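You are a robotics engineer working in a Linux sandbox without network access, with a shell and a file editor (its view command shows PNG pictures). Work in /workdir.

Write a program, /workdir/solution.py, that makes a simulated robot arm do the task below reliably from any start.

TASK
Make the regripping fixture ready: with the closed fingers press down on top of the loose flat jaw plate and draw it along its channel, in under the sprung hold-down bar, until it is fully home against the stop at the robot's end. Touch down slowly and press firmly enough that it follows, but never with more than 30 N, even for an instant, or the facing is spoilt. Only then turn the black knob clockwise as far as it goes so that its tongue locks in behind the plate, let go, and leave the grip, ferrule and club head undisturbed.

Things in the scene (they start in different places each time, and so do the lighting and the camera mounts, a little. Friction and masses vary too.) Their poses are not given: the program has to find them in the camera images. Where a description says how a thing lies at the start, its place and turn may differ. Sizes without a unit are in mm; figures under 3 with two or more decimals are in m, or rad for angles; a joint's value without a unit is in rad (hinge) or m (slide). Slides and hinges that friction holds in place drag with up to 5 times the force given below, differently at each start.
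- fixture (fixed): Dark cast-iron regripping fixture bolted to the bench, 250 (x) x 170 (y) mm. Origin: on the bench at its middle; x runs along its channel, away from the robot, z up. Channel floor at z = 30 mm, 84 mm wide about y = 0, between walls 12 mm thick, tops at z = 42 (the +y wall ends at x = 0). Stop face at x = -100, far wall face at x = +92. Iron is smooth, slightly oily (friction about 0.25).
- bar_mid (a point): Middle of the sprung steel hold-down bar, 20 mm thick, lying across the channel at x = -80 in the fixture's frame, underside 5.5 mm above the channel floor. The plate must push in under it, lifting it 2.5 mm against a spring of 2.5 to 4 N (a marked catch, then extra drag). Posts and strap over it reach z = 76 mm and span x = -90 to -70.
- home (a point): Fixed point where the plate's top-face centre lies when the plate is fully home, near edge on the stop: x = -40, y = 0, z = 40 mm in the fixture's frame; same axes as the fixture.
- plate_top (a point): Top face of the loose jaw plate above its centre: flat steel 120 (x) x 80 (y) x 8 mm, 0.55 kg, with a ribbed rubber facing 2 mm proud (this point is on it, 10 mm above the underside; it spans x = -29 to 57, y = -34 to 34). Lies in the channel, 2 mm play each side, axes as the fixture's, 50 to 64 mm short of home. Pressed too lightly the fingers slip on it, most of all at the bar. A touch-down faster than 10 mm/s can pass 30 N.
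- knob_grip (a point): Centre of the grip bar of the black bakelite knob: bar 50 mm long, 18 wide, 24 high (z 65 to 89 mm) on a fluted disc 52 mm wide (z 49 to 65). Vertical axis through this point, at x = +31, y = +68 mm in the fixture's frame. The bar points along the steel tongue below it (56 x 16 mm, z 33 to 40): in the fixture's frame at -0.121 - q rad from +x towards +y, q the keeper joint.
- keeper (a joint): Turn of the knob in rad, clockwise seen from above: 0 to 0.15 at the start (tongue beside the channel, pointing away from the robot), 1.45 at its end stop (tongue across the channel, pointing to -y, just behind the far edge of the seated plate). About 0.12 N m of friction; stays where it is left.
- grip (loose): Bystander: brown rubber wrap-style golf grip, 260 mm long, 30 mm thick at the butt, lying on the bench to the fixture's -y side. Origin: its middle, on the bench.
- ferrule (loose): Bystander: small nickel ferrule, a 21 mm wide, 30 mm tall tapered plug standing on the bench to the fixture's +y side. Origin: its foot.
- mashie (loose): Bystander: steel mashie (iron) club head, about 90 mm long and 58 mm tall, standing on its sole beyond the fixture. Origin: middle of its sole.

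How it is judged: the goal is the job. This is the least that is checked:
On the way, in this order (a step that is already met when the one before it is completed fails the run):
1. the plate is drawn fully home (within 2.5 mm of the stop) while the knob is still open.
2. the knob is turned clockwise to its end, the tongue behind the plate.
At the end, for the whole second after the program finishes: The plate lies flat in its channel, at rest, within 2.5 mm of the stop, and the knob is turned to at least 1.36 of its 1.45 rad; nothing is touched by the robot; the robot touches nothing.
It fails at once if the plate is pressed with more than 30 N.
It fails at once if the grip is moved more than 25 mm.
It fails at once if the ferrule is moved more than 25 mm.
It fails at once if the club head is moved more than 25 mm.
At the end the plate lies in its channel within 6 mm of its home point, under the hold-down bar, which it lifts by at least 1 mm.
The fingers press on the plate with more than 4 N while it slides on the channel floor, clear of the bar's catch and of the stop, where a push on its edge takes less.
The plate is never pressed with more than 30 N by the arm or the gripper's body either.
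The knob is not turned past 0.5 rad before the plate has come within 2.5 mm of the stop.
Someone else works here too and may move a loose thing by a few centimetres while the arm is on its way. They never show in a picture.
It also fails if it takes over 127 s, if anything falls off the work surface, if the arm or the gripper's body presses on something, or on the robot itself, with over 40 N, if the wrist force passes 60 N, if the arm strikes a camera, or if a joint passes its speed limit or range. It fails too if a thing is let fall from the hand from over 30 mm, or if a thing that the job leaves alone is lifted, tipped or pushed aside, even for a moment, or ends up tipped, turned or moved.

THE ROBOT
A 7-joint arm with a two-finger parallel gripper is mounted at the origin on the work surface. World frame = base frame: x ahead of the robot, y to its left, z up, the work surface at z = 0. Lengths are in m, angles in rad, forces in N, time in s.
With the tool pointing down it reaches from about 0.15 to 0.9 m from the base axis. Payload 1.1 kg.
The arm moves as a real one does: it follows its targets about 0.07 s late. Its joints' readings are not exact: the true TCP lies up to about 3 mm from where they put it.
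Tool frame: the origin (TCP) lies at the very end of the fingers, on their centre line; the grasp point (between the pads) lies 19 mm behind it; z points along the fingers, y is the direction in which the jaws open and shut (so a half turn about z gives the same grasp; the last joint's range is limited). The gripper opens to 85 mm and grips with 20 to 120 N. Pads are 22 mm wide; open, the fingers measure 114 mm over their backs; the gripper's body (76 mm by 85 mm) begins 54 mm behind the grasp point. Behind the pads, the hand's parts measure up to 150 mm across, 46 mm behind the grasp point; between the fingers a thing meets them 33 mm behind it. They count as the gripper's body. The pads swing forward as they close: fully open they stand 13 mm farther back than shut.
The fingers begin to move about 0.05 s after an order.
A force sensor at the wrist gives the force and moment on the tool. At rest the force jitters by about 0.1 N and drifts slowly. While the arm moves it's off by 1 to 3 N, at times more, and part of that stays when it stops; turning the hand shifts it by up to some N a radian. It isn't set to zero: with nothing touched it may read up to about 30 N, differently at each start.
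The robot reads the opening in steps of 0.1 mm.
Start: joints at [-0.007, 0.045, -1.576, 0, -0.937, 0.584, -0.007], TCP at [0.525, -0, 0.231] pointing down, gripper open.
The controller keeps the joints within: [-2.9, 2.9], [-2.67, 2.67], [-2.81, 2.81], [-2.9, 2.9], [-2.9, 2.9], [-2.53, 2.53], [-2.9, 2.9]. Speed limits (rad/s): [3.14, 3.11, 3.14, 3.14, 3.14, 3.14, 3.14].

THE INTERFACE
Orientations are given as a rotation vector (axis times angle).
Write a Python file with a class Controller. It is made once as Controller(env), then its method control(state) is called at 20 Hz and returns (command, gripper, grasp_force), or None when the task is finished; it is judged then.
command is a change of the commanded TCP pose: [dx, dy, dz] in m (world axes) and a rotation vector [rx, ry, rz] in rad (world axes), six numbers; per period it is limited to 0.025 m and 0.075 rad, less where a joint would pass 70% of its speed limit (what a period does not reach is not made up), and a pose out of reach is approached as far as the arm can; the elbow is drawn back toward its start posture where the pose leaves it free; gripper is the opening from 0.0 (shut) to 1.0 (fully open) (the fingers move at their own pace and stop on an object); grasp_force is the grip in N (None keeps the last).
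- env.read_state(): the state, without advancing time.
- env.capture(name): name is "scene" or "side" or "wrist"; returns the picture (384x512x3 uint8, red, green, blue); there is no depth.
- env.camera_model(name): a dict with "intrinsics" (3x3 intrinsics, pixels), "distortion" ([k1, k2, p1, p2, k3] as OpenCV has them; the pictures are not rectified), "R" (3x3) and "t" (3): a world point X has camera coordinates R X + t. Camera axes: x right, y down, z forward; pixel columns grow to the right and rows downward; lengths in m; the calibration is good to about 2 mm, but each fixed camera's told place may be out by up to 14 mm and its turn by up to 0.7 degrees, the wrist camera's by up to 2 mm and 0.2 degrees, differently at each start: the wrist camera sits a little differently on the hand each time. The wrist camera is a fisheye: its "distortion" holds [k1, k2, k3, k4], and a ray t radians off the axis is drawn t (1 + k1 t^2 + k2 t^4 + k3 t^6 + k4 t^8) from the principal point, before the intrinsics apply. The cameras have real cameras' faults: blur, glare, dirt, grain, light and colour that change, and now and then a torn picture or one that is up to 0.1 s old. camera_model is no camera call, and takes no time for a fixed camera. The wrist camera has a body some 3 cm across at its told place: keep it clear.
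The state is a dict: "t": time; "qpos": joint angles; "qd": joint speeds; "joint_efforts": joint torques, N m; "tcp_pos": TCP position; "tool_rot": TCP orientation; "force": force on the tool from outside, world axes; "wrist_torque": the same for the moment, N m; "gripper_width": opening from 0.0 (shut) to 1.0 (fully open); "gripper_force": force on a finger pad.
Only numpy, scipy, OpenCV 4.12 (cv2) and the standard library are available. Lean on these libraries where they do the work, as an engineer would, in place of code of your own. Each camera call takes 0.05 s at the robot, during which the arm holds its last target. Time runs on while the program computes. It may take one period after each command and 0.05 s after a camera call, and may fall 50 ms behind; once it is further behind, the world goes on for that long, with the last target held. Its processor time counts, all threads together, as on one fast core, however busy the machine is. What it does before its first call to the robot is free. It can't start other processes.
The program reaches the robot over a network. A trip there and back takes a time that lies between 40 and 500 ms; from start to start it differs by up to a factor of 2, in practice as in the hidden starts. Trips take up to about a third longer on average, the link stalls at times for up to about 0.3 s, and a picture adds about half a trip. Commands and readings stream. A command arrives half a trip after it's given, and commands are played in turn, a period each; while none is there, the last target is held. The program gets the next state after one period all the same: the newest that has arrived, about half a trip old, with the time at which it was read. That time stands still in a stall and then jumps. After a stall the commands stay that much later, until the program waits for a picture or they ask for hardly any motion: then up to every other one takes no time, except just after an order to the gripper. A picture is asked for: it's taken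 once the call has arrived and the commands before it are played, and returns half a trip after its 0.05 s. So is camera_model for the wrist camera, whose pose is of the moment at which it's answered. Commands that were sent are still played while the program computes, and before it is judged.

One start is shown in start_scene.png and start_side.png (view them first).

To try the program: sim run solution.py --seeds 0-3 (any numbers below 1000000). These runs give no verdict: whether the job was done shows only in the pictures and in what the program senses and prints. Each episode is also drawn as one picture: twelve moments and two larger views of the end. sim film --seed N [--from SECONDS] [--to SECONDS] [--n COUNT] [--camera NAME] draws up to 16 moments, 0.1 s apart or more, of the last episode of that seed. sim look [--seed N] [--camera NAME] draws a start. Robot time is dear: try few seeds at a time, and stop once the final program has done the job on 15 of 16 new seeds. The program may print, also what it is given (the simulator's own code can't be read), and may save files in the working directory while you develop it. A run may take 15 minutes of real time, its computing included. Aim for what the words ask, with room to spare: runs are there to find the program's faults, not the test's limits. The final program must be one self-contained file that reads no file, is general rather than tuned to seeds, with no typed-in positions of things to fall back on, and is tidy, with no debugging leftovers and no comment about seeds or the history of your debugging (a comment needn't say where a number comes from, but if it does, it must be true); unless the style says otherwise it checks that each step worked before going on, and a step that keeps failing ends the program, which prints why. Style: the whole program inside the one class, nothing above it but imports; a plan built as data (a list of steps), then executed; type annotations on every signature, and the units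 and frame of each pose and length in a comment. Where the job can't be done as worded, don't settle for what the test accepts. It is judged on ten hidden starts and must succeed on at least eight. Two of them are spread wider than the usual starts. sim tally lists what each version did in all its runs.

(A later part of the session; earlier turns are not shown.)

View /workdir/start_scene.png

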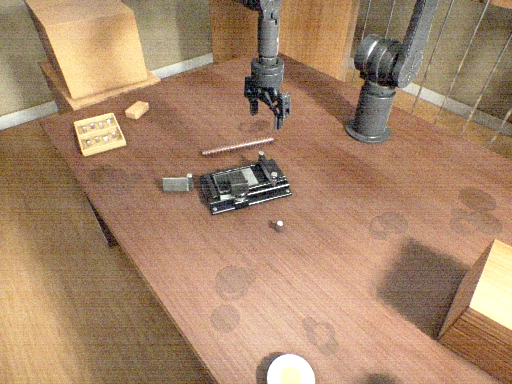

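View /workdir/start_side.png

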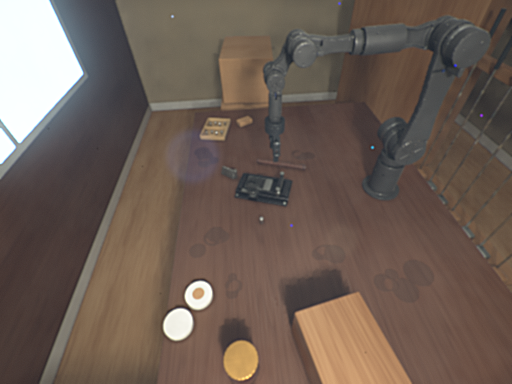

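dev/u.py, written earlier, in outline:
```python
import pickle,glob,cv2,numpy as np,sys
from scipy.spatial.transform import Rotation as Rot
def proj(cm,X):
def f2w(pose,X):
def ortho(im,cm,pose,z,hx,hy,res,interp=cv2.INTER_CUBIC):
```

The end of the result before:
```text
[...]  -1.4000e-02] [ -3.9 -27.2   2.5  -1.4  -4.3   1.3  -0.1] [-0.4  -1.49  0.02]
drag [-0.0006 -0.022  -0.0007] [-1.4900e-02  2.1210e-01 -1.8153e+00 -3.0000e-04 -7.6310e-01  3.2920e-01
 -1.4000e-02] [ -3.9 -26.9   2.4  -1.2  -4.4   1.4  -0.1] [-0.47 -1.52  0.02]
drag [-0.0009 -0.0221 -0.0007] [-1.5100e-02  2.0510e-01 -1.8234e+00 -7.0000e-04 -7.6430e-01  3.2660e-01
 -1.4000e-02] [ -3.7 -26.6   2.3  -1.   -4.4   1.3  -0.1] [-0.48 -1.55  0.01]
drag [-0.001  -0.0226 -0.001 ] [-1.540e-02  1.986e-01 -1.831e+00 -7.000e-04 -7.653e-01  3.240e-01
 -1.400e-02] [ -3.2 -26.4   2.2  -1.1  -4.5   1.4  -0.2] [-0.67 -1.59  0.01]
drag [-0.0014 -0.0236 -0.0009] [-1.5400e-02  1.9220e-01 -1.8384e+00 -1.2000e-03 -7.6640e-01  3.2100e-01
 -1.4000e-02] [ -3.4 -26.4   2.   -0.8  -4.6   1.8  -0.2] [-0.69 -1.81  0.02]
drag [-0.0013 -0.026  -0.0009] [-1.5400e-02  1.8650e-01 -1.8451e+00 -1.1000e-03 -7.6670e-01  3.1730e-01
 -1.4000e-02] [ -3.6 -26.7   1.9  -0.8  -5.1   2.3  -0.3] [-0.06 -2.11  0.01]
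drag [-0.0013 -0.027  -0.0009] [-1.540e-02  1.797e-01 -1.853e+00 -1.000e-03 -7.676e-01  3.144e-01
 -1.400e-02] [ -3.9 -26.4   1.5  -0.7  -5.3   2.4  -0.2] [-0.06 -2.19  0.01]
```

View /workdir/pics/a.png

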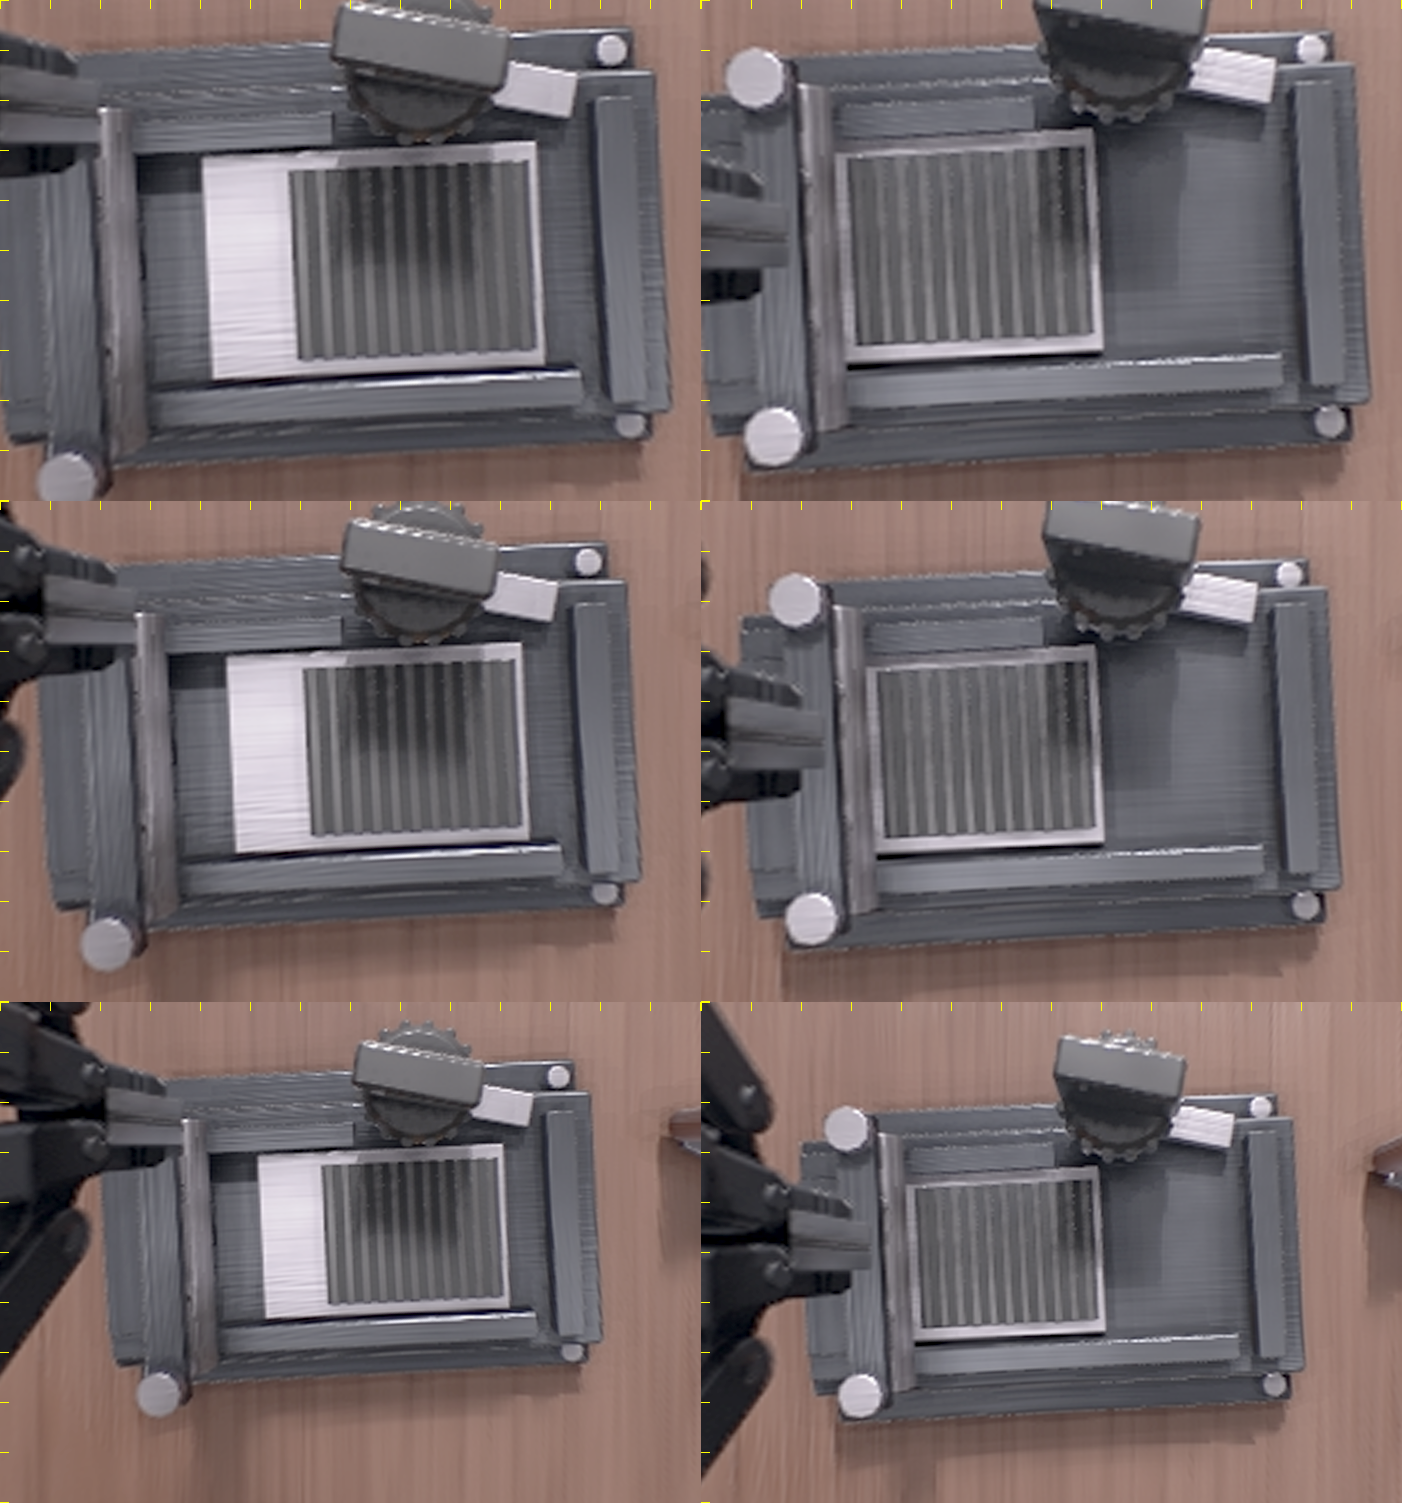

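```bash
cd /workdir; cat > dev/ba.py <<'E'
from u import *
from scipy.optimize import least_squares
from scipy.ndimage import map_coordinates, gaussian_filter1d
def rect(x0,x1,hy,z,sgn):
    P=[];N=[]
    for y in np.linspace(-hy+.005,hy-.005,12): P+=[(x0,y,z),(x1,y,z)];N+=[(-sgn,0,0),(sgn,0,0)]
    for x in np.linspace(x0+.005,x1-.005,12): P+=[(x,-hy,z),(x,hy,z)];N+=[(0,-sgn,0),(0,sgn,0)]
    return np.array(P),np.array(N,float)
a,b=rect(-.06,.06,.04,.038,1),rect(-.029,.057,.034,.039,-1)
PP,PN=np.vstack([a[0],b[0]]),np.vstack([a[1],b[1]])
an=np.arange(16)*np.pi/8; C=np.c_[np.cos(an),np.sin(an),0*an]
def discs(g):
    L=[(g[0],s*g[1],g[2],g[3]) for s in(1,-1)]+[(x,s*g[6],g[7],g[8]) for x in g[4:6] for s in(1,-1)]
    return np.vstack([np.array(l[:3])+l[3]*C for l in L]),np.tile(C,(6,1))
def model(t,g,off=0):
    D,DN=discs(g)
    return f2w(t[:4],np.vstack([f2w(t[4:7],PP+off*PN),D+off*DN]))
def meas(G,cm,t,g,rng):
    o=np.linspace(-rng,rng,int(rng/.00025)*2+1)
    uv=np.stack([proj(cm,model(t,g,k)) for k in o],1)
    pr=map_coordinates(G,[uv[...,1],uv[...,0]],order=1); d=-gaussian_filter1d(pr,2,order=1,axis=1)
    k=d[:,1:-1].argmax(1)+1; i=np.arange(len(k)); l,c,r=d[i,k-1],d[i,k],d[i,k+1]
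    n=uv[:,-1]-uv[:,0]; L=np.linalg.norm(n,axis=1); n/=L[:,None]
    sub=np.clip(.5*(l-r)/np.minimum(l-2*c+r,-1e-9),-.5,.5)
    return uv[i,k]+n*(sub*L/(len(o)-1))[:,None],n,(c>1.5)&(c>=l)&(c>=r)
def resid(t,g,cm,m): return (((proj(cm,model(t,g))-m[0])*m[1]).sum(1))*m[2]
g=np.array([-.08,.0535,.076,.0085,-.105,.105,.075,.014,.0055])
V=[]
for f in sorted(glob.glob('data/p[12]_*')):
    sh=pickle.load(open(f,'rb'))[0]
    for i in ((3,4) if 'p1' in f else (0,1,2,5)):
        im,cm=sh[i][1:3]; G=cv2.cvtColor(im,cv2.COLOR_RGB2GRAY).astype('f4')
        if i!=5:
            _,*P=coarse(im,cm); t=np.r_[P,0,0,0,0]; 
            for rng in(.005,.003,.002):
                m=meas(G,cm,t,g,rng); m[2][len(PP):]=0
                t[:3]=least_squares(lambda x:resid(np.r_[x,t[3:]],g,cm,m),t[:3],loss='cauchy',f_scale=.5,x_scale=[1,1,10]).x
            best=[]
            for px in np.arange(.0,.034,.001):
                tt=np.r_[f2w(t[:3],[-px,0,0])[:2],t[2],0,px,0,0]
                s=[proj(cm,model(tt,g,o))[len(PP):] for o in(-.002,.002)]; s=[map_coordinates(G,u.T[::-1],order=1) for u in s]
                best.append(((s[0]-s[1]).mean(),tt))
            t=max(best,key=lambda b:b[0])[1]
        else: t=V[-1][2].copy(); t[4]=-.04
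        for rng in(.005,.003,.002):
            m=meas(G,cm,t,g,rng); t=least_squares(lambda x:resid(x,g,cm,m),t,loss='cauchy',f_scale=.5,x_scale='jac').x
        V.append([G,cm,t,im,f,i])
for it in range(3):
    M=[meas(v[0],v[1],v[2],g,.002) for v in V]
    def R(x):
        gg=np.r_[-.08,x[:8]]; return np.concatenate([resid(x[8+7*i:15+7*i],gg,v[1],M[i]) for i,v in enumerate(V)]+[x[8+5::7]*100])
    x=least_squares(R,np.r_[g[1:],np.concatenate([v[2] for v in V])],loss='cauchy',f_scale=.4,x_scale='jac',max_nfev=20).x
    g=np.r_[-.08,x[:8]]; print((g*1e3).round(2))
    for i,v in enumerate(V): v[2]=x[8+7*i:15+7*i]
np.set_printoptions(suppress=True,linewidth=150)
for v,m in zip(V,M):
    r=resid(v[2],g,v[1],m); ok=m[2]&(abs(r)<.7); print(v[4],v[5],(v[2]*1e3).round(1),ok[:96].mean().round(2),ok[96:].reshape(6,-1).sum(1))
E
python3 dev/ba.py
```

```text
[ -80.     54.53   73.99    8.78 -104.81  109.25   75.31   12.61    5.56]
[ -80.     54.25   75.11    8.74 -104.83  108.62   74.38   14.93    5.63]
[ -80.     54.18   75.42    8.73 -105.44  108.45   74.15   15.36    5.68]
data/p1_0_1000.pkl 3 [ 623.4  -33.6 -344.3   -0.1   21.8    0.7    4.2] 1.0 [14 16  3  1 16 16]
data/p1_0_1000.pkl 4 [ 623.2  -34.  -344.2    0.1   21.6    0.7    3.4] 1.0 [13 16  8  3 13 16]
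data/p1_1_1001.pkl 3 [587.5  64.1 307.8  -0.8  14.6  -0.1  -1.2] 1.0 [16 16  1  0 13 16]
data/p1_1_1001.pkl 4 [587.2  63.7 308.5  -1.   14.4  -0.1  -2.5] 1.0 [16 16  2  0 12 16]
data/p1_2_1003.pkl 3 [ 619.2  -98.  -293.8   -1.    18.9    0.4  -10.1] 0.98 [15 16  1  1 16 12]
data/p1_2_1003.pkl 4 [ 619.1  -98.4 -294.1   -1.    18.8    0.4   -5.5] 0.97 [16 16  0  1 11 12]
data/p2_3887.pkl 0 [531.8  -3.2  52.9  -1.9  11.6  -0.2 -10. ] 1.0 [14 16  2  1 15 16]
data/p2_3887.pkl 1 [531.5  -3.7  51.1  -1.3  11.8  -0.3  -6.5] 0.98 [16 16  6  9 16 16]
data/p2_3887.pkl 2 [531.2  -3.9  50.8  -1.5  11.7  -0.2  -6.4] 0.99 [ 1 16  0  1 16 12]
data/p2_3887.pkl 5 [531.1  -3.6  51.4  -2.  -39.8   1.8  -2.9] 0.85 [16 16  7  5 15 16]
data/p2_3888.pkl 0 [ 528.1    2.2 -297.1   -4.5   18.7   -0.5   -6.2] 1.0 [16 16  2  8 16 16]
data/p2_3888.pkl 1 [ 527.6    2.1 -298.5   -3.9   19.    -0.4   -5. ] 0.97 [16 16  5  5 16 16]
data/p2_3888.pkl 2 [ 527.3    1.9 -297.4   -3.8   18.9   -0.3   -5.8] 1.0 [ 1 16  0  3 16 13]
data/p2_3888.pkl 5 [ 527.2    2.1 -298.8   -4.5  -39.5    1.4   -5.6] 0.81 [16 16  6  5 16 16]
```

```bash
cd /workdir; cat > solution.py <<'E'
from collections.abc import Callable, Generator
from typing import Any, NamedTuple

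import cv2
import numpy as np
from scipy.ndimage import gaussian_filter1d, map_coordinates
from scipy.optimize import least_squares
from scipy.spatial.transform import Rotation


class Controller:
    """Draws the jaw plate home under a regulated press, then locks it with the knob.

    Units are m, rad, N and s. Frames: world (the robot's base), fixture (x along
    the channel, z up from the bench), plate (under its centre, at bench level) and
    knob (on its axis, at bench level, x along the tongue). The hand always points
    down; its yaw is the angle of the tool's x axis from world +x towards +y.
    """

    class Fault(Exception):
        """A step did not work; the message says why."""

    class Step(NamedTuple):
        """One entry of the plan: `act` is given the attempt's number, `check` follows it."""
        name: str
        act: Callable[[int], Generator]
        check: Callable[[], None]
        tries: int

    class Picture(NamedTuple):
        """A grey wrist picture and the camera model it was taken with."""
        grey: np.ndarray
        camera: dict

    # Entries of a layout vector, which places everything on the fixture.
    X, Y, Z, YAW = 0, 1, 2, 3              # fixture origin (m) and turn (rad), world frame
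    PLATE_X, PLATE_Y, PLATE_YAW = 4, 5, 6  # plate centre (m) and turn (rad), fixture frame
    KEEPER = 7                             # turn of the knob (rad, clockwise)

    # Geometry.
    HOME_X = -0.040                        # m, fixture frame: centre of the seated plate
    FAR_X = 0.032                          # m, fixture frame: centre of the plate at the far wall
    HIDDEN_X = -0.068                      # m, fixture frame: the bar hides the plate below this
    FACING_Z = 0.040                       # m, fixture frame: top of the rubber facing
    STEEL = (-0.060, 0.060, 0.040, 0.038)  # m, plate frame: x from, x to, half width, z
    FACING = (-0.029, 0.057, 0.034, 0.039)  # m, plate frame: likewise, z at mid thickness
    KNOB_AXIS = (0.031, 0.068)             # m, fixture frame: x, y
    TONGUE = (0.036, 0.056, 0.008, 0.040)  # m, knob frame: the part that shows, as STEEL
    TONGUE_OPEN = -0.121                   # rad, fixture frame: the tongue's direction at keeper 0
    KEEPER_END = 1.45                      # rad
    GRIP_BAR_WIDTH = 0.018                 # m
    # The two post caps and the two far bolt heads, measured in wrist pictures.
    DISCS = ((-0.080, 0.0542, 0.0755, 0.0087), (-0.080, -0.0542, 0.0755, 0.0087),
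             (0.1084, 0.0742, 0.0154, 0.0057), (0.1084, -0.0742, 0.0154, 0.0057)
             )                             # m, fixture frame: x, y, z, radius
    RIM_POINTS = 16                        # edge points on each disc

    # Search.
    BENCH_AREA = (0.20, 0.92, 0.42)        # m, world frame: x from, x to, half width in y
    SEARCH_SHIFTS = ((0.0, 0.0, 0.0), (-0.10, 0.08, 0.03), (0.04, -0.10, 0.0),
                     (0.04, 0.12, 0.0))    # m, world frame: viewpoints, from the start TCP
    VIEWPOINTS = ((-0.085, 0.012, 0.120), (-0.070, 0.000, 0.135), (-0.100, 0.025, 0.115),
                  (-0.075, 0.020, 0.160))  # m, fixture frame: TCP for a look at the fixture

    # Motion.
    PERIOD = 0.05                          # s
    DEADLINE = 122.0                       # s
    TRAVEL_Z = 0.115                       # m, world frame: TCP height that clears everything
    TRAVEL_SPEED = 0.10                    # m/s, mean
    TRAVEL_TURN = 0.70                     # rad/s, mean
    BUMP_FORCE = 15.0                      # N: more than this in free motion is a collision
    FULL_OPENING = 0.085                   # m
    GRIP_FORCE = 60.0                      # N

    # Drawing the plate.
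    PRESS_X = 0.030                        # m, plate frame: where the fingers press
    HEIGHT_DOUBT = 0.0055                  # m, vertical: searched either side of the facing
    TOUCH_SPEED = 0.0015                   # m/s
    TOUCH_FORCE = 2.5                      # N
    LIGHT_DEPTH = 0.0005                   # m, vertical: target below the facing as the pull begins
    PRESS_FORCES = (18.5, 20.5, 21.5)      # N, for each attempt
    PRESS_ALARM = 24.5                     # N: the pull pauses and the hand eases off
    PRESS_GAIN = 0.00011                   # m/s for each N of error
    PULL_SPEED = 0.005                     # m/s
    MAX_OVERRUN = 0.014                    # m, along the channel: travel allowed for slip
    HOME_TOLERANCE = 0.0015                # m, along the channel

    # Turning the knob.
    GRIP_Z = 0.071                         # m, fixture frame: fingertips on the grip bar
    KNOB_OPENING = 0.046                   # m
    TURN_SPEED = 0.35                      # rad/s
    CREEP_SPEED = 0.07                     # rad/s, near the end stop
    STOP_TORQUE = 0.30                     # N m above the running torque
    JAM_TORQUE = 1.5                       # N m
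    JAM_FORCE = 30.0                       # N
    LOCKED = 1.40                          # rad

    def __init__(self, env: Any) -> None:
        self.env = env
        self.state = env.read_state()
        self.dt = 0.0                      # s of robot time between the last two states
        self.start = np.array(self.state["tcp_pos"])  # m, world frame
        self.target = self.start.copy()    # m, world frame: commanded TCP
        self.target_yaw = self._hand_yaw()  # rad, world frame: commanded yaw
        self.opening = self.FULL_OPENING   # m: commanded opening
        self.force_zero = np.zeros(3)      # N, world frame
        self.torque_zero = 0.0             # N m, about world z
        self.facing_z = self.FACING_Z      # m, world frame: TCP height on touching the facing
        self.layout: np.ndarray | None = None
        self.plate_edges = np.vstack([self._box_edges(self.STEEL, 12, 1.0),
                                      self._box_edges(self.FACING, 12, -1.0)])
        tongue = self._box_edges(self.TONGUE, 6, 1.0)
        self.tongue_edges = tongue[tongue[:, 3] >= 0.0]
        self.disc_edges = self._disc_edges()
        self.plan = [
            self.Step("find the fixture", self._search, self._check_found, 4),
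            self.Step("measure the fixture", self._survey, self._check_knob_open, 2),
            self.Step("draw the plate home", self._draw_plate, self._check_plate_home, 3),
            self.Step("lock the knob", self._lock_knob, self._check_locked, 3),
        ]
        self.program = self._execute()

    def control(self, state: dict) -> tuple[np.ndarray, float, float] | None:
        # Contact moves are paced by dt, so they stand still while the link stalls.
        self.dt = float(np.clip(state["t"] - self.state["t"], 0.0, 2.0 * self.PERIOD))
        self.state = state
        if state["t"] > self.DEADLINE:
            print("Stopped: out of time.")
            return None
        return next(self.program, None)

    # ------------------------------------------------------------------ the plan

    def _execute(self) -> Generator:
        """Runs the steps in order; one that keeps failing ends the program."""
        for step in self.plan:
            for attempt in range(step.tries):
                try:
                    yield from step.act(attempt)
                    step.check()
                    break
                except self.Fault as fault:
                    print(f"{step.name}, attempt {attempt + 1}: {fault}")
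                    yield from self._withdraw()
            else:
                print(f"Stopped: could not {step.name}.")
                return
        print(f"Done: plate {1e3 * self._gap():.1f} mm from home, "
              f"knob at {self.layout[self.KEEPER]:.2f} rad.")

    def _check_found(self) -> None:
        if self.layout is None:
            raise self.Fault("nothing in the picture matches the fixture")

    def _check_knob_open(self) -> None:
        if self.layout[self.KEEPER] > 0.3:
            raise self.Fault(f"the knob is not open but at {self.layout[self.KEEPER]:.2f} rad")

    def _check_plate_home(self) -> None:
        if abs(self._gap()) > self.HOME_TOLERANCE:
            raise self.Fault(f"the plate is {1e3 * self._gap():.1f} mm from home")

    def _check_locked(self) -> None:
        self._check_plate_home()
        if self.layout[self.KEEPER] < self.LOCKED:
            raise self.Fault(f"the knob is only at {self.layout[self.KEEPER]:.2f} rad")

    def _search(self, attempt: int) -> Generator:
        """Looks over the bench for the plate and fits the fixture around it."""
        if attempt:
            yield from self._move(self.start + self.SEARCH_SHIFTS[attempt], self.target_yaw)
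        picture = self._take_picture()
        for guess in self._plate_candidates(picture):
            self.layout = self._fit(picture, guess, need_tongue=False)
            if self.layout is not None:
                return

    def _survey(self, attempt: int = 0) -> Generator:
        """Measures fixture, plate and knob from close above, changing the view if need be."""
        self.opening = 0.0
        for viewpoint in self.VIEWPOINTS[attempt:]:
            yield from self._move(self._to_world(viewpoint), self.layout[self.YAW])
            layout = self._fit(self._take_picture(), self.layout, need_tongue=True)
            if layout is not None:
                self.layout = layout
                return
        raise self.Fault("no picture shows the fixture clearly")

    def _draw_plate(self, attempt: int) -> Generator:
        """Presses on the facing, pulls the plate to the stop, lifts off and looks."""
        if attempt:
            yield from self._survey(1)
            if abs(self._gap()) <= self.HOME_TOLERANCE:
                return
        yaw = self.layout[self.YAW]
        spot = self._to_world((self.layout[self.PLATE_X] + self.PRESS_X,
                               self.layout[self.PLATE_Y], 0.0))[:2]  # m, world frame
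        hover = self.facing_z + self.HEIGHT_DOUBT                    # m, world frame
        yield from self._move((*spot, self.TRAVEL_Z), yaw, settle=False)
        yield from self._move((*spot, hover + 0.010), yaw, settle=False)
        yield from self._move((*spot, hover), yaw, speed=0.015)
        yield from self._touch_down()
        yield from self._pull(self._gap(), self.PRESS_FORCES[attempt])
        yield from self._withdraw()
        yield from self._survey()

    def _lock_knob(self, attempt: int) -> Generator:
        """Grips the knob's bar, turns it to its end stop, lets go and looks."""
        if attempt:
            yield from self._survey(1)
            self._check_plate_home()
            if self.layout[self.KEEPER] >= self.LOCKED:
                return
        yaw = self._knob_yaw(self.layout[self.KEEPER])
        axis = self._to_world((*self.KNOB_AXIS, 0.0))[:2]    # m, world frame
        grip_z = self.facing_z + self.GRIP_Z - self.FACING_Z  # m, world frame
        self.opening = self.KNOB_OPENING
        yield from self._move((*axis, self.TRAVEL_Z), yaw)
        yield from self._move((*axis, grip_z), yaw, speed=0.025)
        yield from self._zero_sensor()
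        yield from self._set_opening(0.0)
        if abs(self._width() - self.GRIP_BAR_WIDTH) > 0.005:
            raise self.Fault(f"the fingers closed to {1e3 * self._width():.0f} mm, not on the bar")
        yield from self._turn()
        yield from self._withdraw()
        yield from self._survey()

    # ------------------------------------------------------------------ contact moves

    def _touch_down(self) -> Generator:
        """Creeps down on to the facing and leaves the fingers resting lightly on it."""
        yield from self._zero_sensor()
        lowest = self.facing_z - self.HEIGHT_DOUBT - 0.002  # m, world frame
        while self._force()[2] < self.TOUCH_FORCE:
            if self.target[2] < lowest:
                raise self.Fault("the fingers did not meet the plate")
            yield self._command((0.0, 0.0, -self.TOUCH_SPEED * self.dt))
        self.facing_z = float(self.state["tcp_pos"][2])
        yield from self._glide((*self.target[:2], self.facing_z - self.LIGHT_DEPTH),
                               self.target_yaw, 0.3)
        yield from self._hold(0.4)

    def _pull(self, gap: float, press: float) -> Generator:
        """Draws the plate `gap` (m, along the channel) to the stop, pressing with `press` (N).

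        The friction in the arm's joints turns round as the pull begins, which adds about
        10 N to the press. So the press is only built up once the fingers are moving.
        """
        yaw = self.layout[self.YAW]
        homeward = -np.array([np.cos(yaw), np.sin(yaw), 0.0])  # world frame
        origin = np.array(self.state["tcp_pos"])               # m, world frame
        least_drag, stop_felt = np.inf, False
        give_up = self.state["t"] + (gap + 0.060) / self.PULL_SPEED
        while True:
            travel = (self.state["tcp_pos"] - origin) @ homeward  # m, along the channel
            force = self._force()
            drag = -force @ homeward
            if travel > max(gap - 0.010, 0.002):
                least_drag = min(least_drag, drag)
                stop_felt |= travel > gap - 0.003 and drag > least_drag + 2.0
            if travel > gap + (0.001 if stop_felt else self.MAX_OVERRUN):
                return
            if self.state["t"] > give_up:
                raise self.Fault("the pull makes no headway")
            rise = self.PRESS_GAIN * (force[2] - press)  # m/s, up
            speed = self.PULL_SPEED
            if force[2] > self.PRESS_ALARM:
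                rise, speed = 3.0 * rise, 0.0
            elif travel < 0.001:
                rise = max(rise, 0.0)
            yield self._command((homeward * speed + (0.0, 0.0, rise)) * self.dt)

    def _turn(self) -> Generator:
        """Turns the gripped knob clockwise until the torque shows its end stop."""
        running = [0.0]  # N m, about world z
        while True:
            keeper = self._knob_yaw(0.0) - self.target_yaw  # rad, as commanded
            torque = self.state["wrist_torque"][2] - self.torque_zero
            if torque > self.JAM_TORQUE or np.linalg.norm(self._force()) > self.JAM_FORCE:
                raise self.Fault(f"the knob jams near {keeper:.2f} rad")
            near_end = keeper > self.KEEPER_END - 0.10
            if keeper < self.KEEPER_END - 0.03:
                running.append(torque)
            elif (torque > np.median(running[-20:]) + self.STOP_TORQUE
                  or keeper > self.KEEPER_END + 0.20):
                return
            speed = self.CREEP_SPEED if near_end else self.TURN_SPEED
            yield self._command(turn=-speed * self.dt)

    def _withdraw(self) -> Generator:
        """Takes the strain out of the arm, lets go and rises to the travel height."""
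        if self.target[2] >= self.TRAVEL_Z - 0.001:
            return
        if self.target[2] < self.facing_z + 0.002:
            # Part of the pull is kept until the fingers are off, so the plate is not pushed back.
            slack = self.target + 0.6 * (self.state["tcp_pos"] - self.target)  # m, world frame
            yield from self._glide((*slack[:2], self.facing_z + 0.004), self.target_yaw, 1.5)
        elif self.opening == 0.0 and self._width() > 0.005:
            yield from self._hold(0.4)
            yield from self._glide(self.target, self._hand_yaw(), 0.4)
            yield from self._set_opening(self.KNOB_OPENING)
        yield from self._glide((*self.target[:2], self.TRAVEL_Z), self.target_yaw, 1.0)

    # ------------------------------------------------------------------ free moves and sensing

    def _command(self, shift: Any = (0.0, 0.0, 0.0),
                 turn: float = 0.0) -> tuple[np.ndarray, float, float]:
        """One period's command: `shift` (m, world frame) and `turn` (rad, about world z)."""
        self.target = self.target + shift
        self.target_yaw += turn
        return np.array([*shift, 0.0, 0.0, turn]), self.opening / self.FULL_OPENING, self.GRIP_FORCE

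    def _hold(self, seconds: float) -> Generator:
        for _ in range(round(seconds / self.PERIOD)):
            yield self._command()

    def _glide(self, goal: Any, yaw: float, seconds: float) -> Generator:
        """Eases the target to `goal` (m, world frame) and `yaw` (rad, world frame)."""
        shift, turn = np.asarray(goal) - self.target, yaw - self.target_yaw
        phase = np.linspace(0.0, np.pi, round(seconds / self.PERIOD) + 1)
        for share in np.diff(-0.5 * np.cos(phase)):
            yield self._command(share * shift, share * turn)

    def _move(self, goal: Any, yaw: float, speed: float = TRAVEL_SPEED,
              settle: bool = True) -> Generator:
        """Guarded free move to `goal` (m, world frame) and `yaw` (rad, world frame)."""
        seconds = max(np.linalg.norm(goal - self.target) / speed,
                      abs(yaw - self.target_yaw) / self.TRAVEL_TURN, 0.4)
        recent = [self.state["force"]] * 30
        for command in self._glide(goal, yaw, seconds):
            yield command
            recent.append(self.state["force"])
            if np.linalg.norm(recent[-1] - np.median(recent[-30:], axis=0)) > self.BUMP_FORCE:
                raise self.Fault("the hand bumped into something")
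        if settle:
            yield from self._settle()

    def _settle(self) -> Generator:
        """Waits until the readings show the hand at rest at its target."""
        give_up, still = self.state["t"] + 3.0, 0.0
        while still < 0.2:
            if self.state["t"] > give_up:
                raise self.Fault("the hand did not reach its target")
            yield self._command()
            there = (np.linalg.norm(self.state["tcp_pos"] - self.target) < 0.004
                     and abs(self._hand_yaw() - self.target_yaw) < 0.02
                     and np.abs(self.state["qd"]).max() < 0.02)
            still = still + self.dt if there else 0.0

    def _set_opening(self, opening: float) -> Generator:
        """Orders `opening` (m) and waits until the fingers have moved and stopped."""
        self.opening = opening
        first, give_up, still = self._width(), self.state["t"] + 4.0, 0.0
        while still < 0.3:
            if self.state["t"] > give_up:
                raise self.Fault("the fingers do not respond")
            before = self._width()
            yield self._command()
            stopped = abs(self._width() - before) < 0.0003 and abs(self._width() - first) > 0.005
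            still = still + self.dt if stopped else 0.0

    def _zero_sensor(self) -> Generator:
        states = []
        for command in self._hold(0.3):
            yield command
            states.append(self.state)
        self.force_zero = np.mean([s["force"] for s in states], axis=0)
        self.torque_zero = float(np.mean([s["wrist_torque"][2] for s in states]))

    def _force(self) -> np.ndarray:
        """Contact force on the tool (N, world frame)."""
        return self.state["force"] - self.force_zero

    def _width(self) -> float:
        """Measured opening (m)."""
        return self.state["gripper_width"] * self.FULL_OPENING

    def _hand_yaw(self) -> float:
        """Measured yaw of the hand (rad, world frame)."""
        x_axis = Rotation.from_rotvec(self.state["tool_rot"]).apply((1.0, 0.0, 0.0))
        return float(np.arctan2(x_axis[1], x_axis[0]))

    # ------------------------------------------------------------------ geometry

    def _gap(self) -> float:
        """How far the plate was short of home at the last look (m, along the channel)."""
        return self.layout[self.PLATE_X] - self.HOME_X

    def _knob_yaw(self, keeper: float) -> float:
        """Direction of the knob's bar (rad, world frame) at the turn `keeper` (rad)."""
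        return self.layout[self.YAW] + self.TONGUE_OPEN - keeper

    def _to_world(self, point: Any) -> np.ndarray:
        """A point (m, fixture frame) in the world frame, the bench taken as z = 0."""
        return self._place(np.asarray(point), self.layout[self.X], self.layout[self.Y], 0.0,
                           self.layout[self.YAW])

    @staticmethod
    def _place(points: np.ndarray, x: Any, y: Any, z: Any, yaw: Any) -> np.ndarray:
        """Points (m, a child frame) in the parent frame, given the child's pose (m, rad) there."""
        cos, sin = np.cos(yaw), np.sin(yaw)
        return np.stack(np.broadcast_arrays(x + cos * points[..., 0] - sin * points[..., 1],
                                            y + sin * points[..., 0] + cos * points[..., 1],
                                            z + points[..., 2]), axis=-1)

    @staticmethod
    def _box_edges(box: tuple, count: int, sign: float) -> np.ndarray:
        """Rows of a point (m, the box's frame) on its outline and the bright-to-dark direction."""
        x0, x1, half, z = box
        shares = np.linspace(0.08, 0.92, count)
        ends = [(x, (2.0 * s - 1.0) * half, z, sign * side, 0.0, 0.0)
                for s in shares for x, side in ((x0, -1.0), (x1, 1.0))]
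        sides = [(x0 + s * (x1 - x0), side * half, z, 0.0, sign * side, 0.0)
                 for s in shares for side in (-1.0, 1.0)]
        return np.array(ends + sides)

    def _disc_edges(self) -> np.ndarray:
        """Rows of a point (m, fixture frame) on a disc's rim and the outward direction."""
        angles = np.linspace(0.0, 2.0 * np.pi, self.RIM_POINTS, endpoint=False)
        out = np.column_stack([np.cos(angles), np.sin(angles), np.zeros_like(angles)])
        return np.vstack([np.hstack([(x, y, z) + radius * out, out])
                          for x, y, z, radius in self.DISCS])

    def _edge_points(self, part: str, layouts: np.ndarray, offset: float) -> np.ndarray:
        """A part's edge points (m, world frame) for each layout, `offset` (m) to the dark side."""
        pose = np.moveaxis(layouts, -1, 0)[..., None]
        edges = {"discs": self.disc_edges, "plate": self.plate_edges,
                 "tongue": self.tongue_edges}[part]
        points = edges[:, :3] + offset * edges[:, 3:]
        if part == "plate":
            points = self._place(points, pose[self.PLATE_X], pose[self.PLATE_Y], 0.0,
                                 pose[self.PLATE_YAW])
        elif part == "tongue":
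            points = self._place(points, *self.KNOB_AXIS, 0.0, self.TONGUE_OPEN - pose[self.KEEPER])
        return self._place(points, pose[self.X], pose[self.Y], pose[self.Z], pose[self.YAW])

    # ------------------------------------------------------------------ vision

    def _take_picture(self) -> Picture:
        grey = cv2.cvtColor(self.env.capture("wrist"), cv2.COLOR_RGB2GRAY)
        return self.Picture(grey.astype(np.float32), self.env.camera_model("wrist"))

    @staticmethod
    def _project(picture: Picture, points: np.ndarray) -> np.ndarray:
        """Pixels (column, row) of points (m, world frame) in the fisheye picture."""
        camera = picture.camera
        local = (points @ camera["R"].T + camera["t"]).reshape(-1, 1, 3)
        rays = local[..., :2] / np.maximum(local[..., 2:], 1e-3)
        pixels = cv2.fisheye.distortPoints(rays, camera["intrinsics"], camera["distortion"])
        return pixels.reshape(*points.shape[:-1], 2)

    @staticmethod
    def _sample(picture: Picture, pixels: np.ndarray) -> np.ndarray:
        """Logarithm of the brightness at the pixels, so that shadows matter little."""
        grey = map_coordinates(picture.grey, [pixels[..., 1], pixels[..., 0]], order=1,
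                               mode="nearest")
        return np.log(grey + 30.0)

    def _plate_candidates(self, picture: Picture) -> list[np.ndarray]:
        """Rough layouts, best first, from matching the plate's pattern in a top view."""
        cell, reach = 0.002, 46  # m per cell of the top view; half size of the pattern in cells
        x0, x1, half = self.BENCH_AREA
        xs, ys = np.meshgrid(np.arange(x0, x1, cell), np.arange(-half, half, cell))  # m, world
        bench = np.stack([xs, ys, np.full_like(xs, self.FACING_Z)], axis=-1)
        top_view = self._sample(picture, self._project(picture, bench))
        steps = np.arange(-reach, reach + 1) * cell
        patch = np.stack([*np.meshgrid(steps, steps), np.zeros((steps.size, steps.size))], axis=-1)
        matches = []
        for yaw in np.arange(-1.2, 1.21, 0.08):
            local = self._place(patch, 0.0, 0.0, 0.0, -yaw)  # m, plate frame
            u, v = local[..., 0], np.abs(local[..., 1])
            plate, facing, around = ((u > box[0] - pad) & (u < box[1] + pad) & (v < box[2] + pad)
                                     for box, pad in ((self.STEEL, 0.0), (self.FACING, 0.0),
                                                      (self.STEEL, 0.014)))
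            pattern = cv2.GaussianBlur((plate & ~facing).astype(np.float32), (0, 0), 0.8)
            score = cv2.matchTemplate(top_view, pattern, cv2.TM_CCOEFF_NORMED,
                                      mask=around.astype(np.float32))
            score[~(np.abs(score) <= 1.0)] = 0.0
            _, best, _, (column, row) = cv2.minMaxLoc(score)
            matches.append((best, xs[0, column + reach], ys[row + reach, 0], yaw))
        guesses = []
        for _, x, y, yaw in sorted(matches, reverse=True)[:6]:
            # The plate starts in the far part of the channel, about half of FAR_X from the origin.
            origin = self._place(np.array([-0.5 * self.FAR_X, 0.0, 0.0]), x, y, 0.0, yaw)
            guesses.append(np.array([*origin, yaw, 0.0, 0.0, 0.0, 0.0]))
        return guesses

    def _best_layout(self, picture: Picture, part: str, layout: np.ndarray,
                     options: dict[int, np.ndarray]) -> np.ndarray:
        """Tries all combinations of `options` (entry: values) for the part's strongest outline."""
        grids = np.meshgrid(*options.values())
        layouts = np.tile(layout, (grids[0].size, 1))
        layouts[:, list(options)] = np.column_stack([grid.ravel() for grid in grids])
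        bright, dark = (self._sample(picture, self._project(
            picture, self._edge_points(part, layouts, offset))) for offset in (-0.0017, 0.0017))
        return layouts[np.tanh((bright - dark) / 0.4).mean(axis=1).argmax()]

    def _find_edges(self, picture: Picture, part: str, layout: np.ndarray,
                    reach: float) -> tuple[np.ndarray, np.ndarray, np.ndarray]:
        """The strongest edge within `reach` (m) of each edge point: pixel, normal, whether seen."""
        offsets = np.arange(-reach, reach + 1e-6, 0.0002)  # m, across the edge
        ends = [self._project(picture, self._edge_points(part, layout, offset))
                for offset in offsets[[0, -1]]]
        pixels = np.linspace(*ends, offsets.size, axis=1)
        grey = np.exp(self._sample(picture, pixels))
        fall = -gaussian_filter1d(grey, 2.5, order=1, axis=1, mode="nearest")
        peak, rows = fall.argmax(axis=1), np.arange(len(fall))
        seen = (fall[rows, peak] > 0.008 * grey[rows, peak]) & (peak > 0) & (peak < offsets.size - 1)
        if part == "plate":
            seen &= self.plate_edges[:, 0] + layout[self.PLATE_X] > self.HIDDEN_X
        normals = ends[1] - ends[0]
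        return pixels[rows, peak], normals / np.linalg.norm(normals, axis=1, keepdims=True), seen

    def _edge_errors(self, layout: np.ndarray, picture: Picture, edges: dict) -> np.ndarray:
        """Distance (pixels) of each edge point from the edge found for it; 0 where none was."""
        errors = []
        for part, (pixels, normals, seen) in edges.items():
            drawn = self._project(picture, self._edge_points(part, layout, 0.0))
            errors.append(((drawn - pixels) * normals).sum(axis=1) * seen)
        return np.concatenate(errors)

    def _fit(self, picture: Picture, guess: np.ndarray, need_tongue: bool) -> np.ndarray | None:
        """The layout whose outlines match the picture, or None if too little of it is seen."""
        layout = guess.copy()
        layout[self.PLATE_YAW] = 0.0
        shifts = np.arange(-0.018, 0.0181, 0.002)  # m, world frame
        layout = self._best_layout(picture, "discs", layout, {
            self.X: layout[self.X] + shifts, self.Y: layout[self.Y] + shifts,
            self.YAW: layout[self.YAW] + np.arange(-0.06, 0.061, 0.02)})
        layout = self._best_layout(picture, "plate", layout, {
            self.PLATE_X: np.arange(self.HOME_X - 0.003, self.FAR_X + 0.003, 0.001),
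            self.PLATE_Y: np.arange(-0.003, 0.0031, 0.0015)})
        layout = self._best_layout(picture, "tongue", layout, {
            self.KEEPER: np.arange(-0.06, self.KEEPER_END + 0.07, 0.02)})
        scale = np.array([1.0, 1.0, 1.0, 10.0, 1.0, 1.0, 10.0, 20.0]) * 1e-3
        for reach in (0.004, 0.003, 0.0024):
            edges = {part: self._find_edges(picture, part, layout, reach)
                     for part in ("discs", "plate", "tongue")}
            layout = least_squares(self._edge_errors, layout, loss="cauchy", f_scale=0.5,
                                   x_scale=scale, max_nfev=15, args=(picture, edges)).x
        agree = {part: found[2] & (np.abs(self._edge_errors(layout, picture, {part: found})) < 0.8)
                 for part, found in edges.items()}
        discs_seen = (agree["discs"].reshape(-1, self.RIM_POINTS).mean(axis=1) > 0.5).sum()
        good = (discs_seen >= 3 and agree["plate"].mean() > 0.45
                and (agree["tongue"].mean() > 0.5 or not need_tongue)
                and abs(layout[self.Z]) < 0.010 and abs(layout[self.PLATE_Y]) < 0.004
                and abs(layout[self.PLATE_YAW]) < 0.05)
        return layout if good else None
E
cat > dev/off.py <<'E'
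import sys,time; sys.path.insert(0,'.')
from u import *
src=open('solution.py').read().replace("        return layout if good else None","        self.dbg=(layout,agree['discs'].reshape(-1,16).sum(1),agree['plate'].mean().round(2),agree['tongue'].mean().round(2))\n        return layout if good else None")
exec(src)
np.set_printoptions(suppress=True,linewidth=170)
class Env:
    def read_state(s): return dict(t=0,tcp_pos=np.zeros(3),tool_rot=np.array([np.pi,0,0]))
c=Controller(Env())
if __name__=='__main__':
  for f in sorted(glob.glob(sys.argv[1])):
    sh=[s for s in pickle.load(open(f,'rb'))[0] if s[0]=='wrist']; L=None
    for n,im,cm,s in sh:
        p=c.Picture(cv2.cvtColor(im,cv2.COLOR_RGB2GRAY).astype('f4'),cm); t=time.process_time()
        if L is None:
            for k,g in enumerate(c._plate_candidates(p)):
                r=c._fit(p,g,False)
                if r is not None: break
        else: r=c._fit(p,L,True)
        if r is not None: L=r
        print(f[5:],k,r is not None,(c.dbg[0]*1e3).round(1),*c.dbg[1:],round(time.process_time()-t,2))
E
python3 dev/off.py 'data/p*'
```

```text
p1_0_1000.pkl 0 True [ 622.6  -33.5   -1.5 -344.2   21.8    0.9    3.    80.2] [15 15 16 16] 1.0 1.0 0.51
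p1_0_1000.pkl 0 True [ 623.5  -33.6   -0.  -344.6   21.7    0.7    3.2   83.3] [16 16 16 16] 1.0 0.94 0.06
p1_0_1000.pkl 0 True [ 623.2  -33.9    0.1 -345.1   21.5    0.7    4.3   90.2] [12 16 12 16] 1.0 0.78 0.07
p1_1_1001.pkl 0 True [586.8  64.2  -1.8 307.7  14.7  -0.1  -1.3  84.3] [16 16 16 16] 1.0 1.0 0.48
p1_1_1001.pkl 0 True [587.6  64.1  -0.8 307.9  14.5  -0.   -1.6  81.3] [16 16 13 16] 1.0 1.0 0.06
p1_1_1001.pkl 0 True [587.1  63.8  -1.  308.6  14.5  -0.1  -3.7  84.6] [16 16 13 16] 1.0 1.0 0.06
p1_2_1003.pkl 0 True [ 618.7  -98.2   -2.  -295.    18.8    0.6   -8.7   31.4] [16 16 16 16] 0.99 0.89 0.49
p1_2_1003.pkl 0 True [ 619.2  -98.    -1.  -294.6   18.8    0.4   -9.2   37.1] [15 16 16 12] 0.98 0.78 0.07
p1_2_1003.pkl 0 False [ 619.1  -98.4   -1.  -294.    18.8    0.4   -9.   589.2] [16 16 11 11] 0.94 0.28 0.08
p2_3887.pkl 0 True [531.8  -3.1  -1.8  52.7  11.6  -0.2  -6.9 101.5] [14 16 14 16] 1.0 1.0 0.49
p2_3887.pkl 0 True [531.6  -3.8  -1.3  51.   11.7  -0.2  -5.8 103.5] [16 16 15 16] 1.0 1.0 0.06
p2_3887.pkl 0 True [531.3  -3.8  -1.5  50.2  11.6  -0.2  -7.7 103.4] [ 3 16 16 13] 1.0 1.0 0.07
p2_3887.pkl 0 False [531.8  -3.   -2.1  50.6  11.2  -0.4  -3.8 103.6] [ 4  3 12 16] 0.8 1.0 0.07
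p2_3887.pkl 0 False [531.4  -2.8  -1.   48.2  11.5  -0.7  -5.5 116. ] [ 2  0 13 16] 0.61 1.0 0.08
p2_3887.pkl 0 True [531.2  -3.7  -2.2  51.  -39.8   1.9  -3.  106.4] [16 16 13 16] 0.68 1.0 0.07
p2_3888.pkl 0 True [ 528.2    2.1   -4.4 -296.8   18.6   -0.4   -7.7  125.1] [16 16 16 16] 1.0 1.0 0.51
p2_3888.pkl 0 True [ 527.7    2.    -3.9 -298.8   18.9   -0.3   -4.7  126.8] [16 16 16 16] 0.98 1.0 0.07
p2_3888.pkl 0 True [ 527.4    1.9   -3.7 -298.2   18.8   -0.3   -6.2  125.3] [ 2 16 16 13] 1.0 1.0 0.07
p2_3888.pkl 0 False [ 528.     2.6   -4.1 -301.3   18.7   -0.8   -4.6  128.2] [ 3  7 14 16] 0.81 1.0 0.08
p2_3888.pkl 0 False [ 527.6    2.2   -3.3 -299.1   18.9   -0.5   -8.4  126.8] [ 6  5 14 16] 0.6 0.94 0.08
p2_3888.pkl 0 True [ 527.3    2.    -4.6 -299.4  -39.6    1.4   -4.6  127.8] [16 16 16 16] 0.68 1.0 0.06
```

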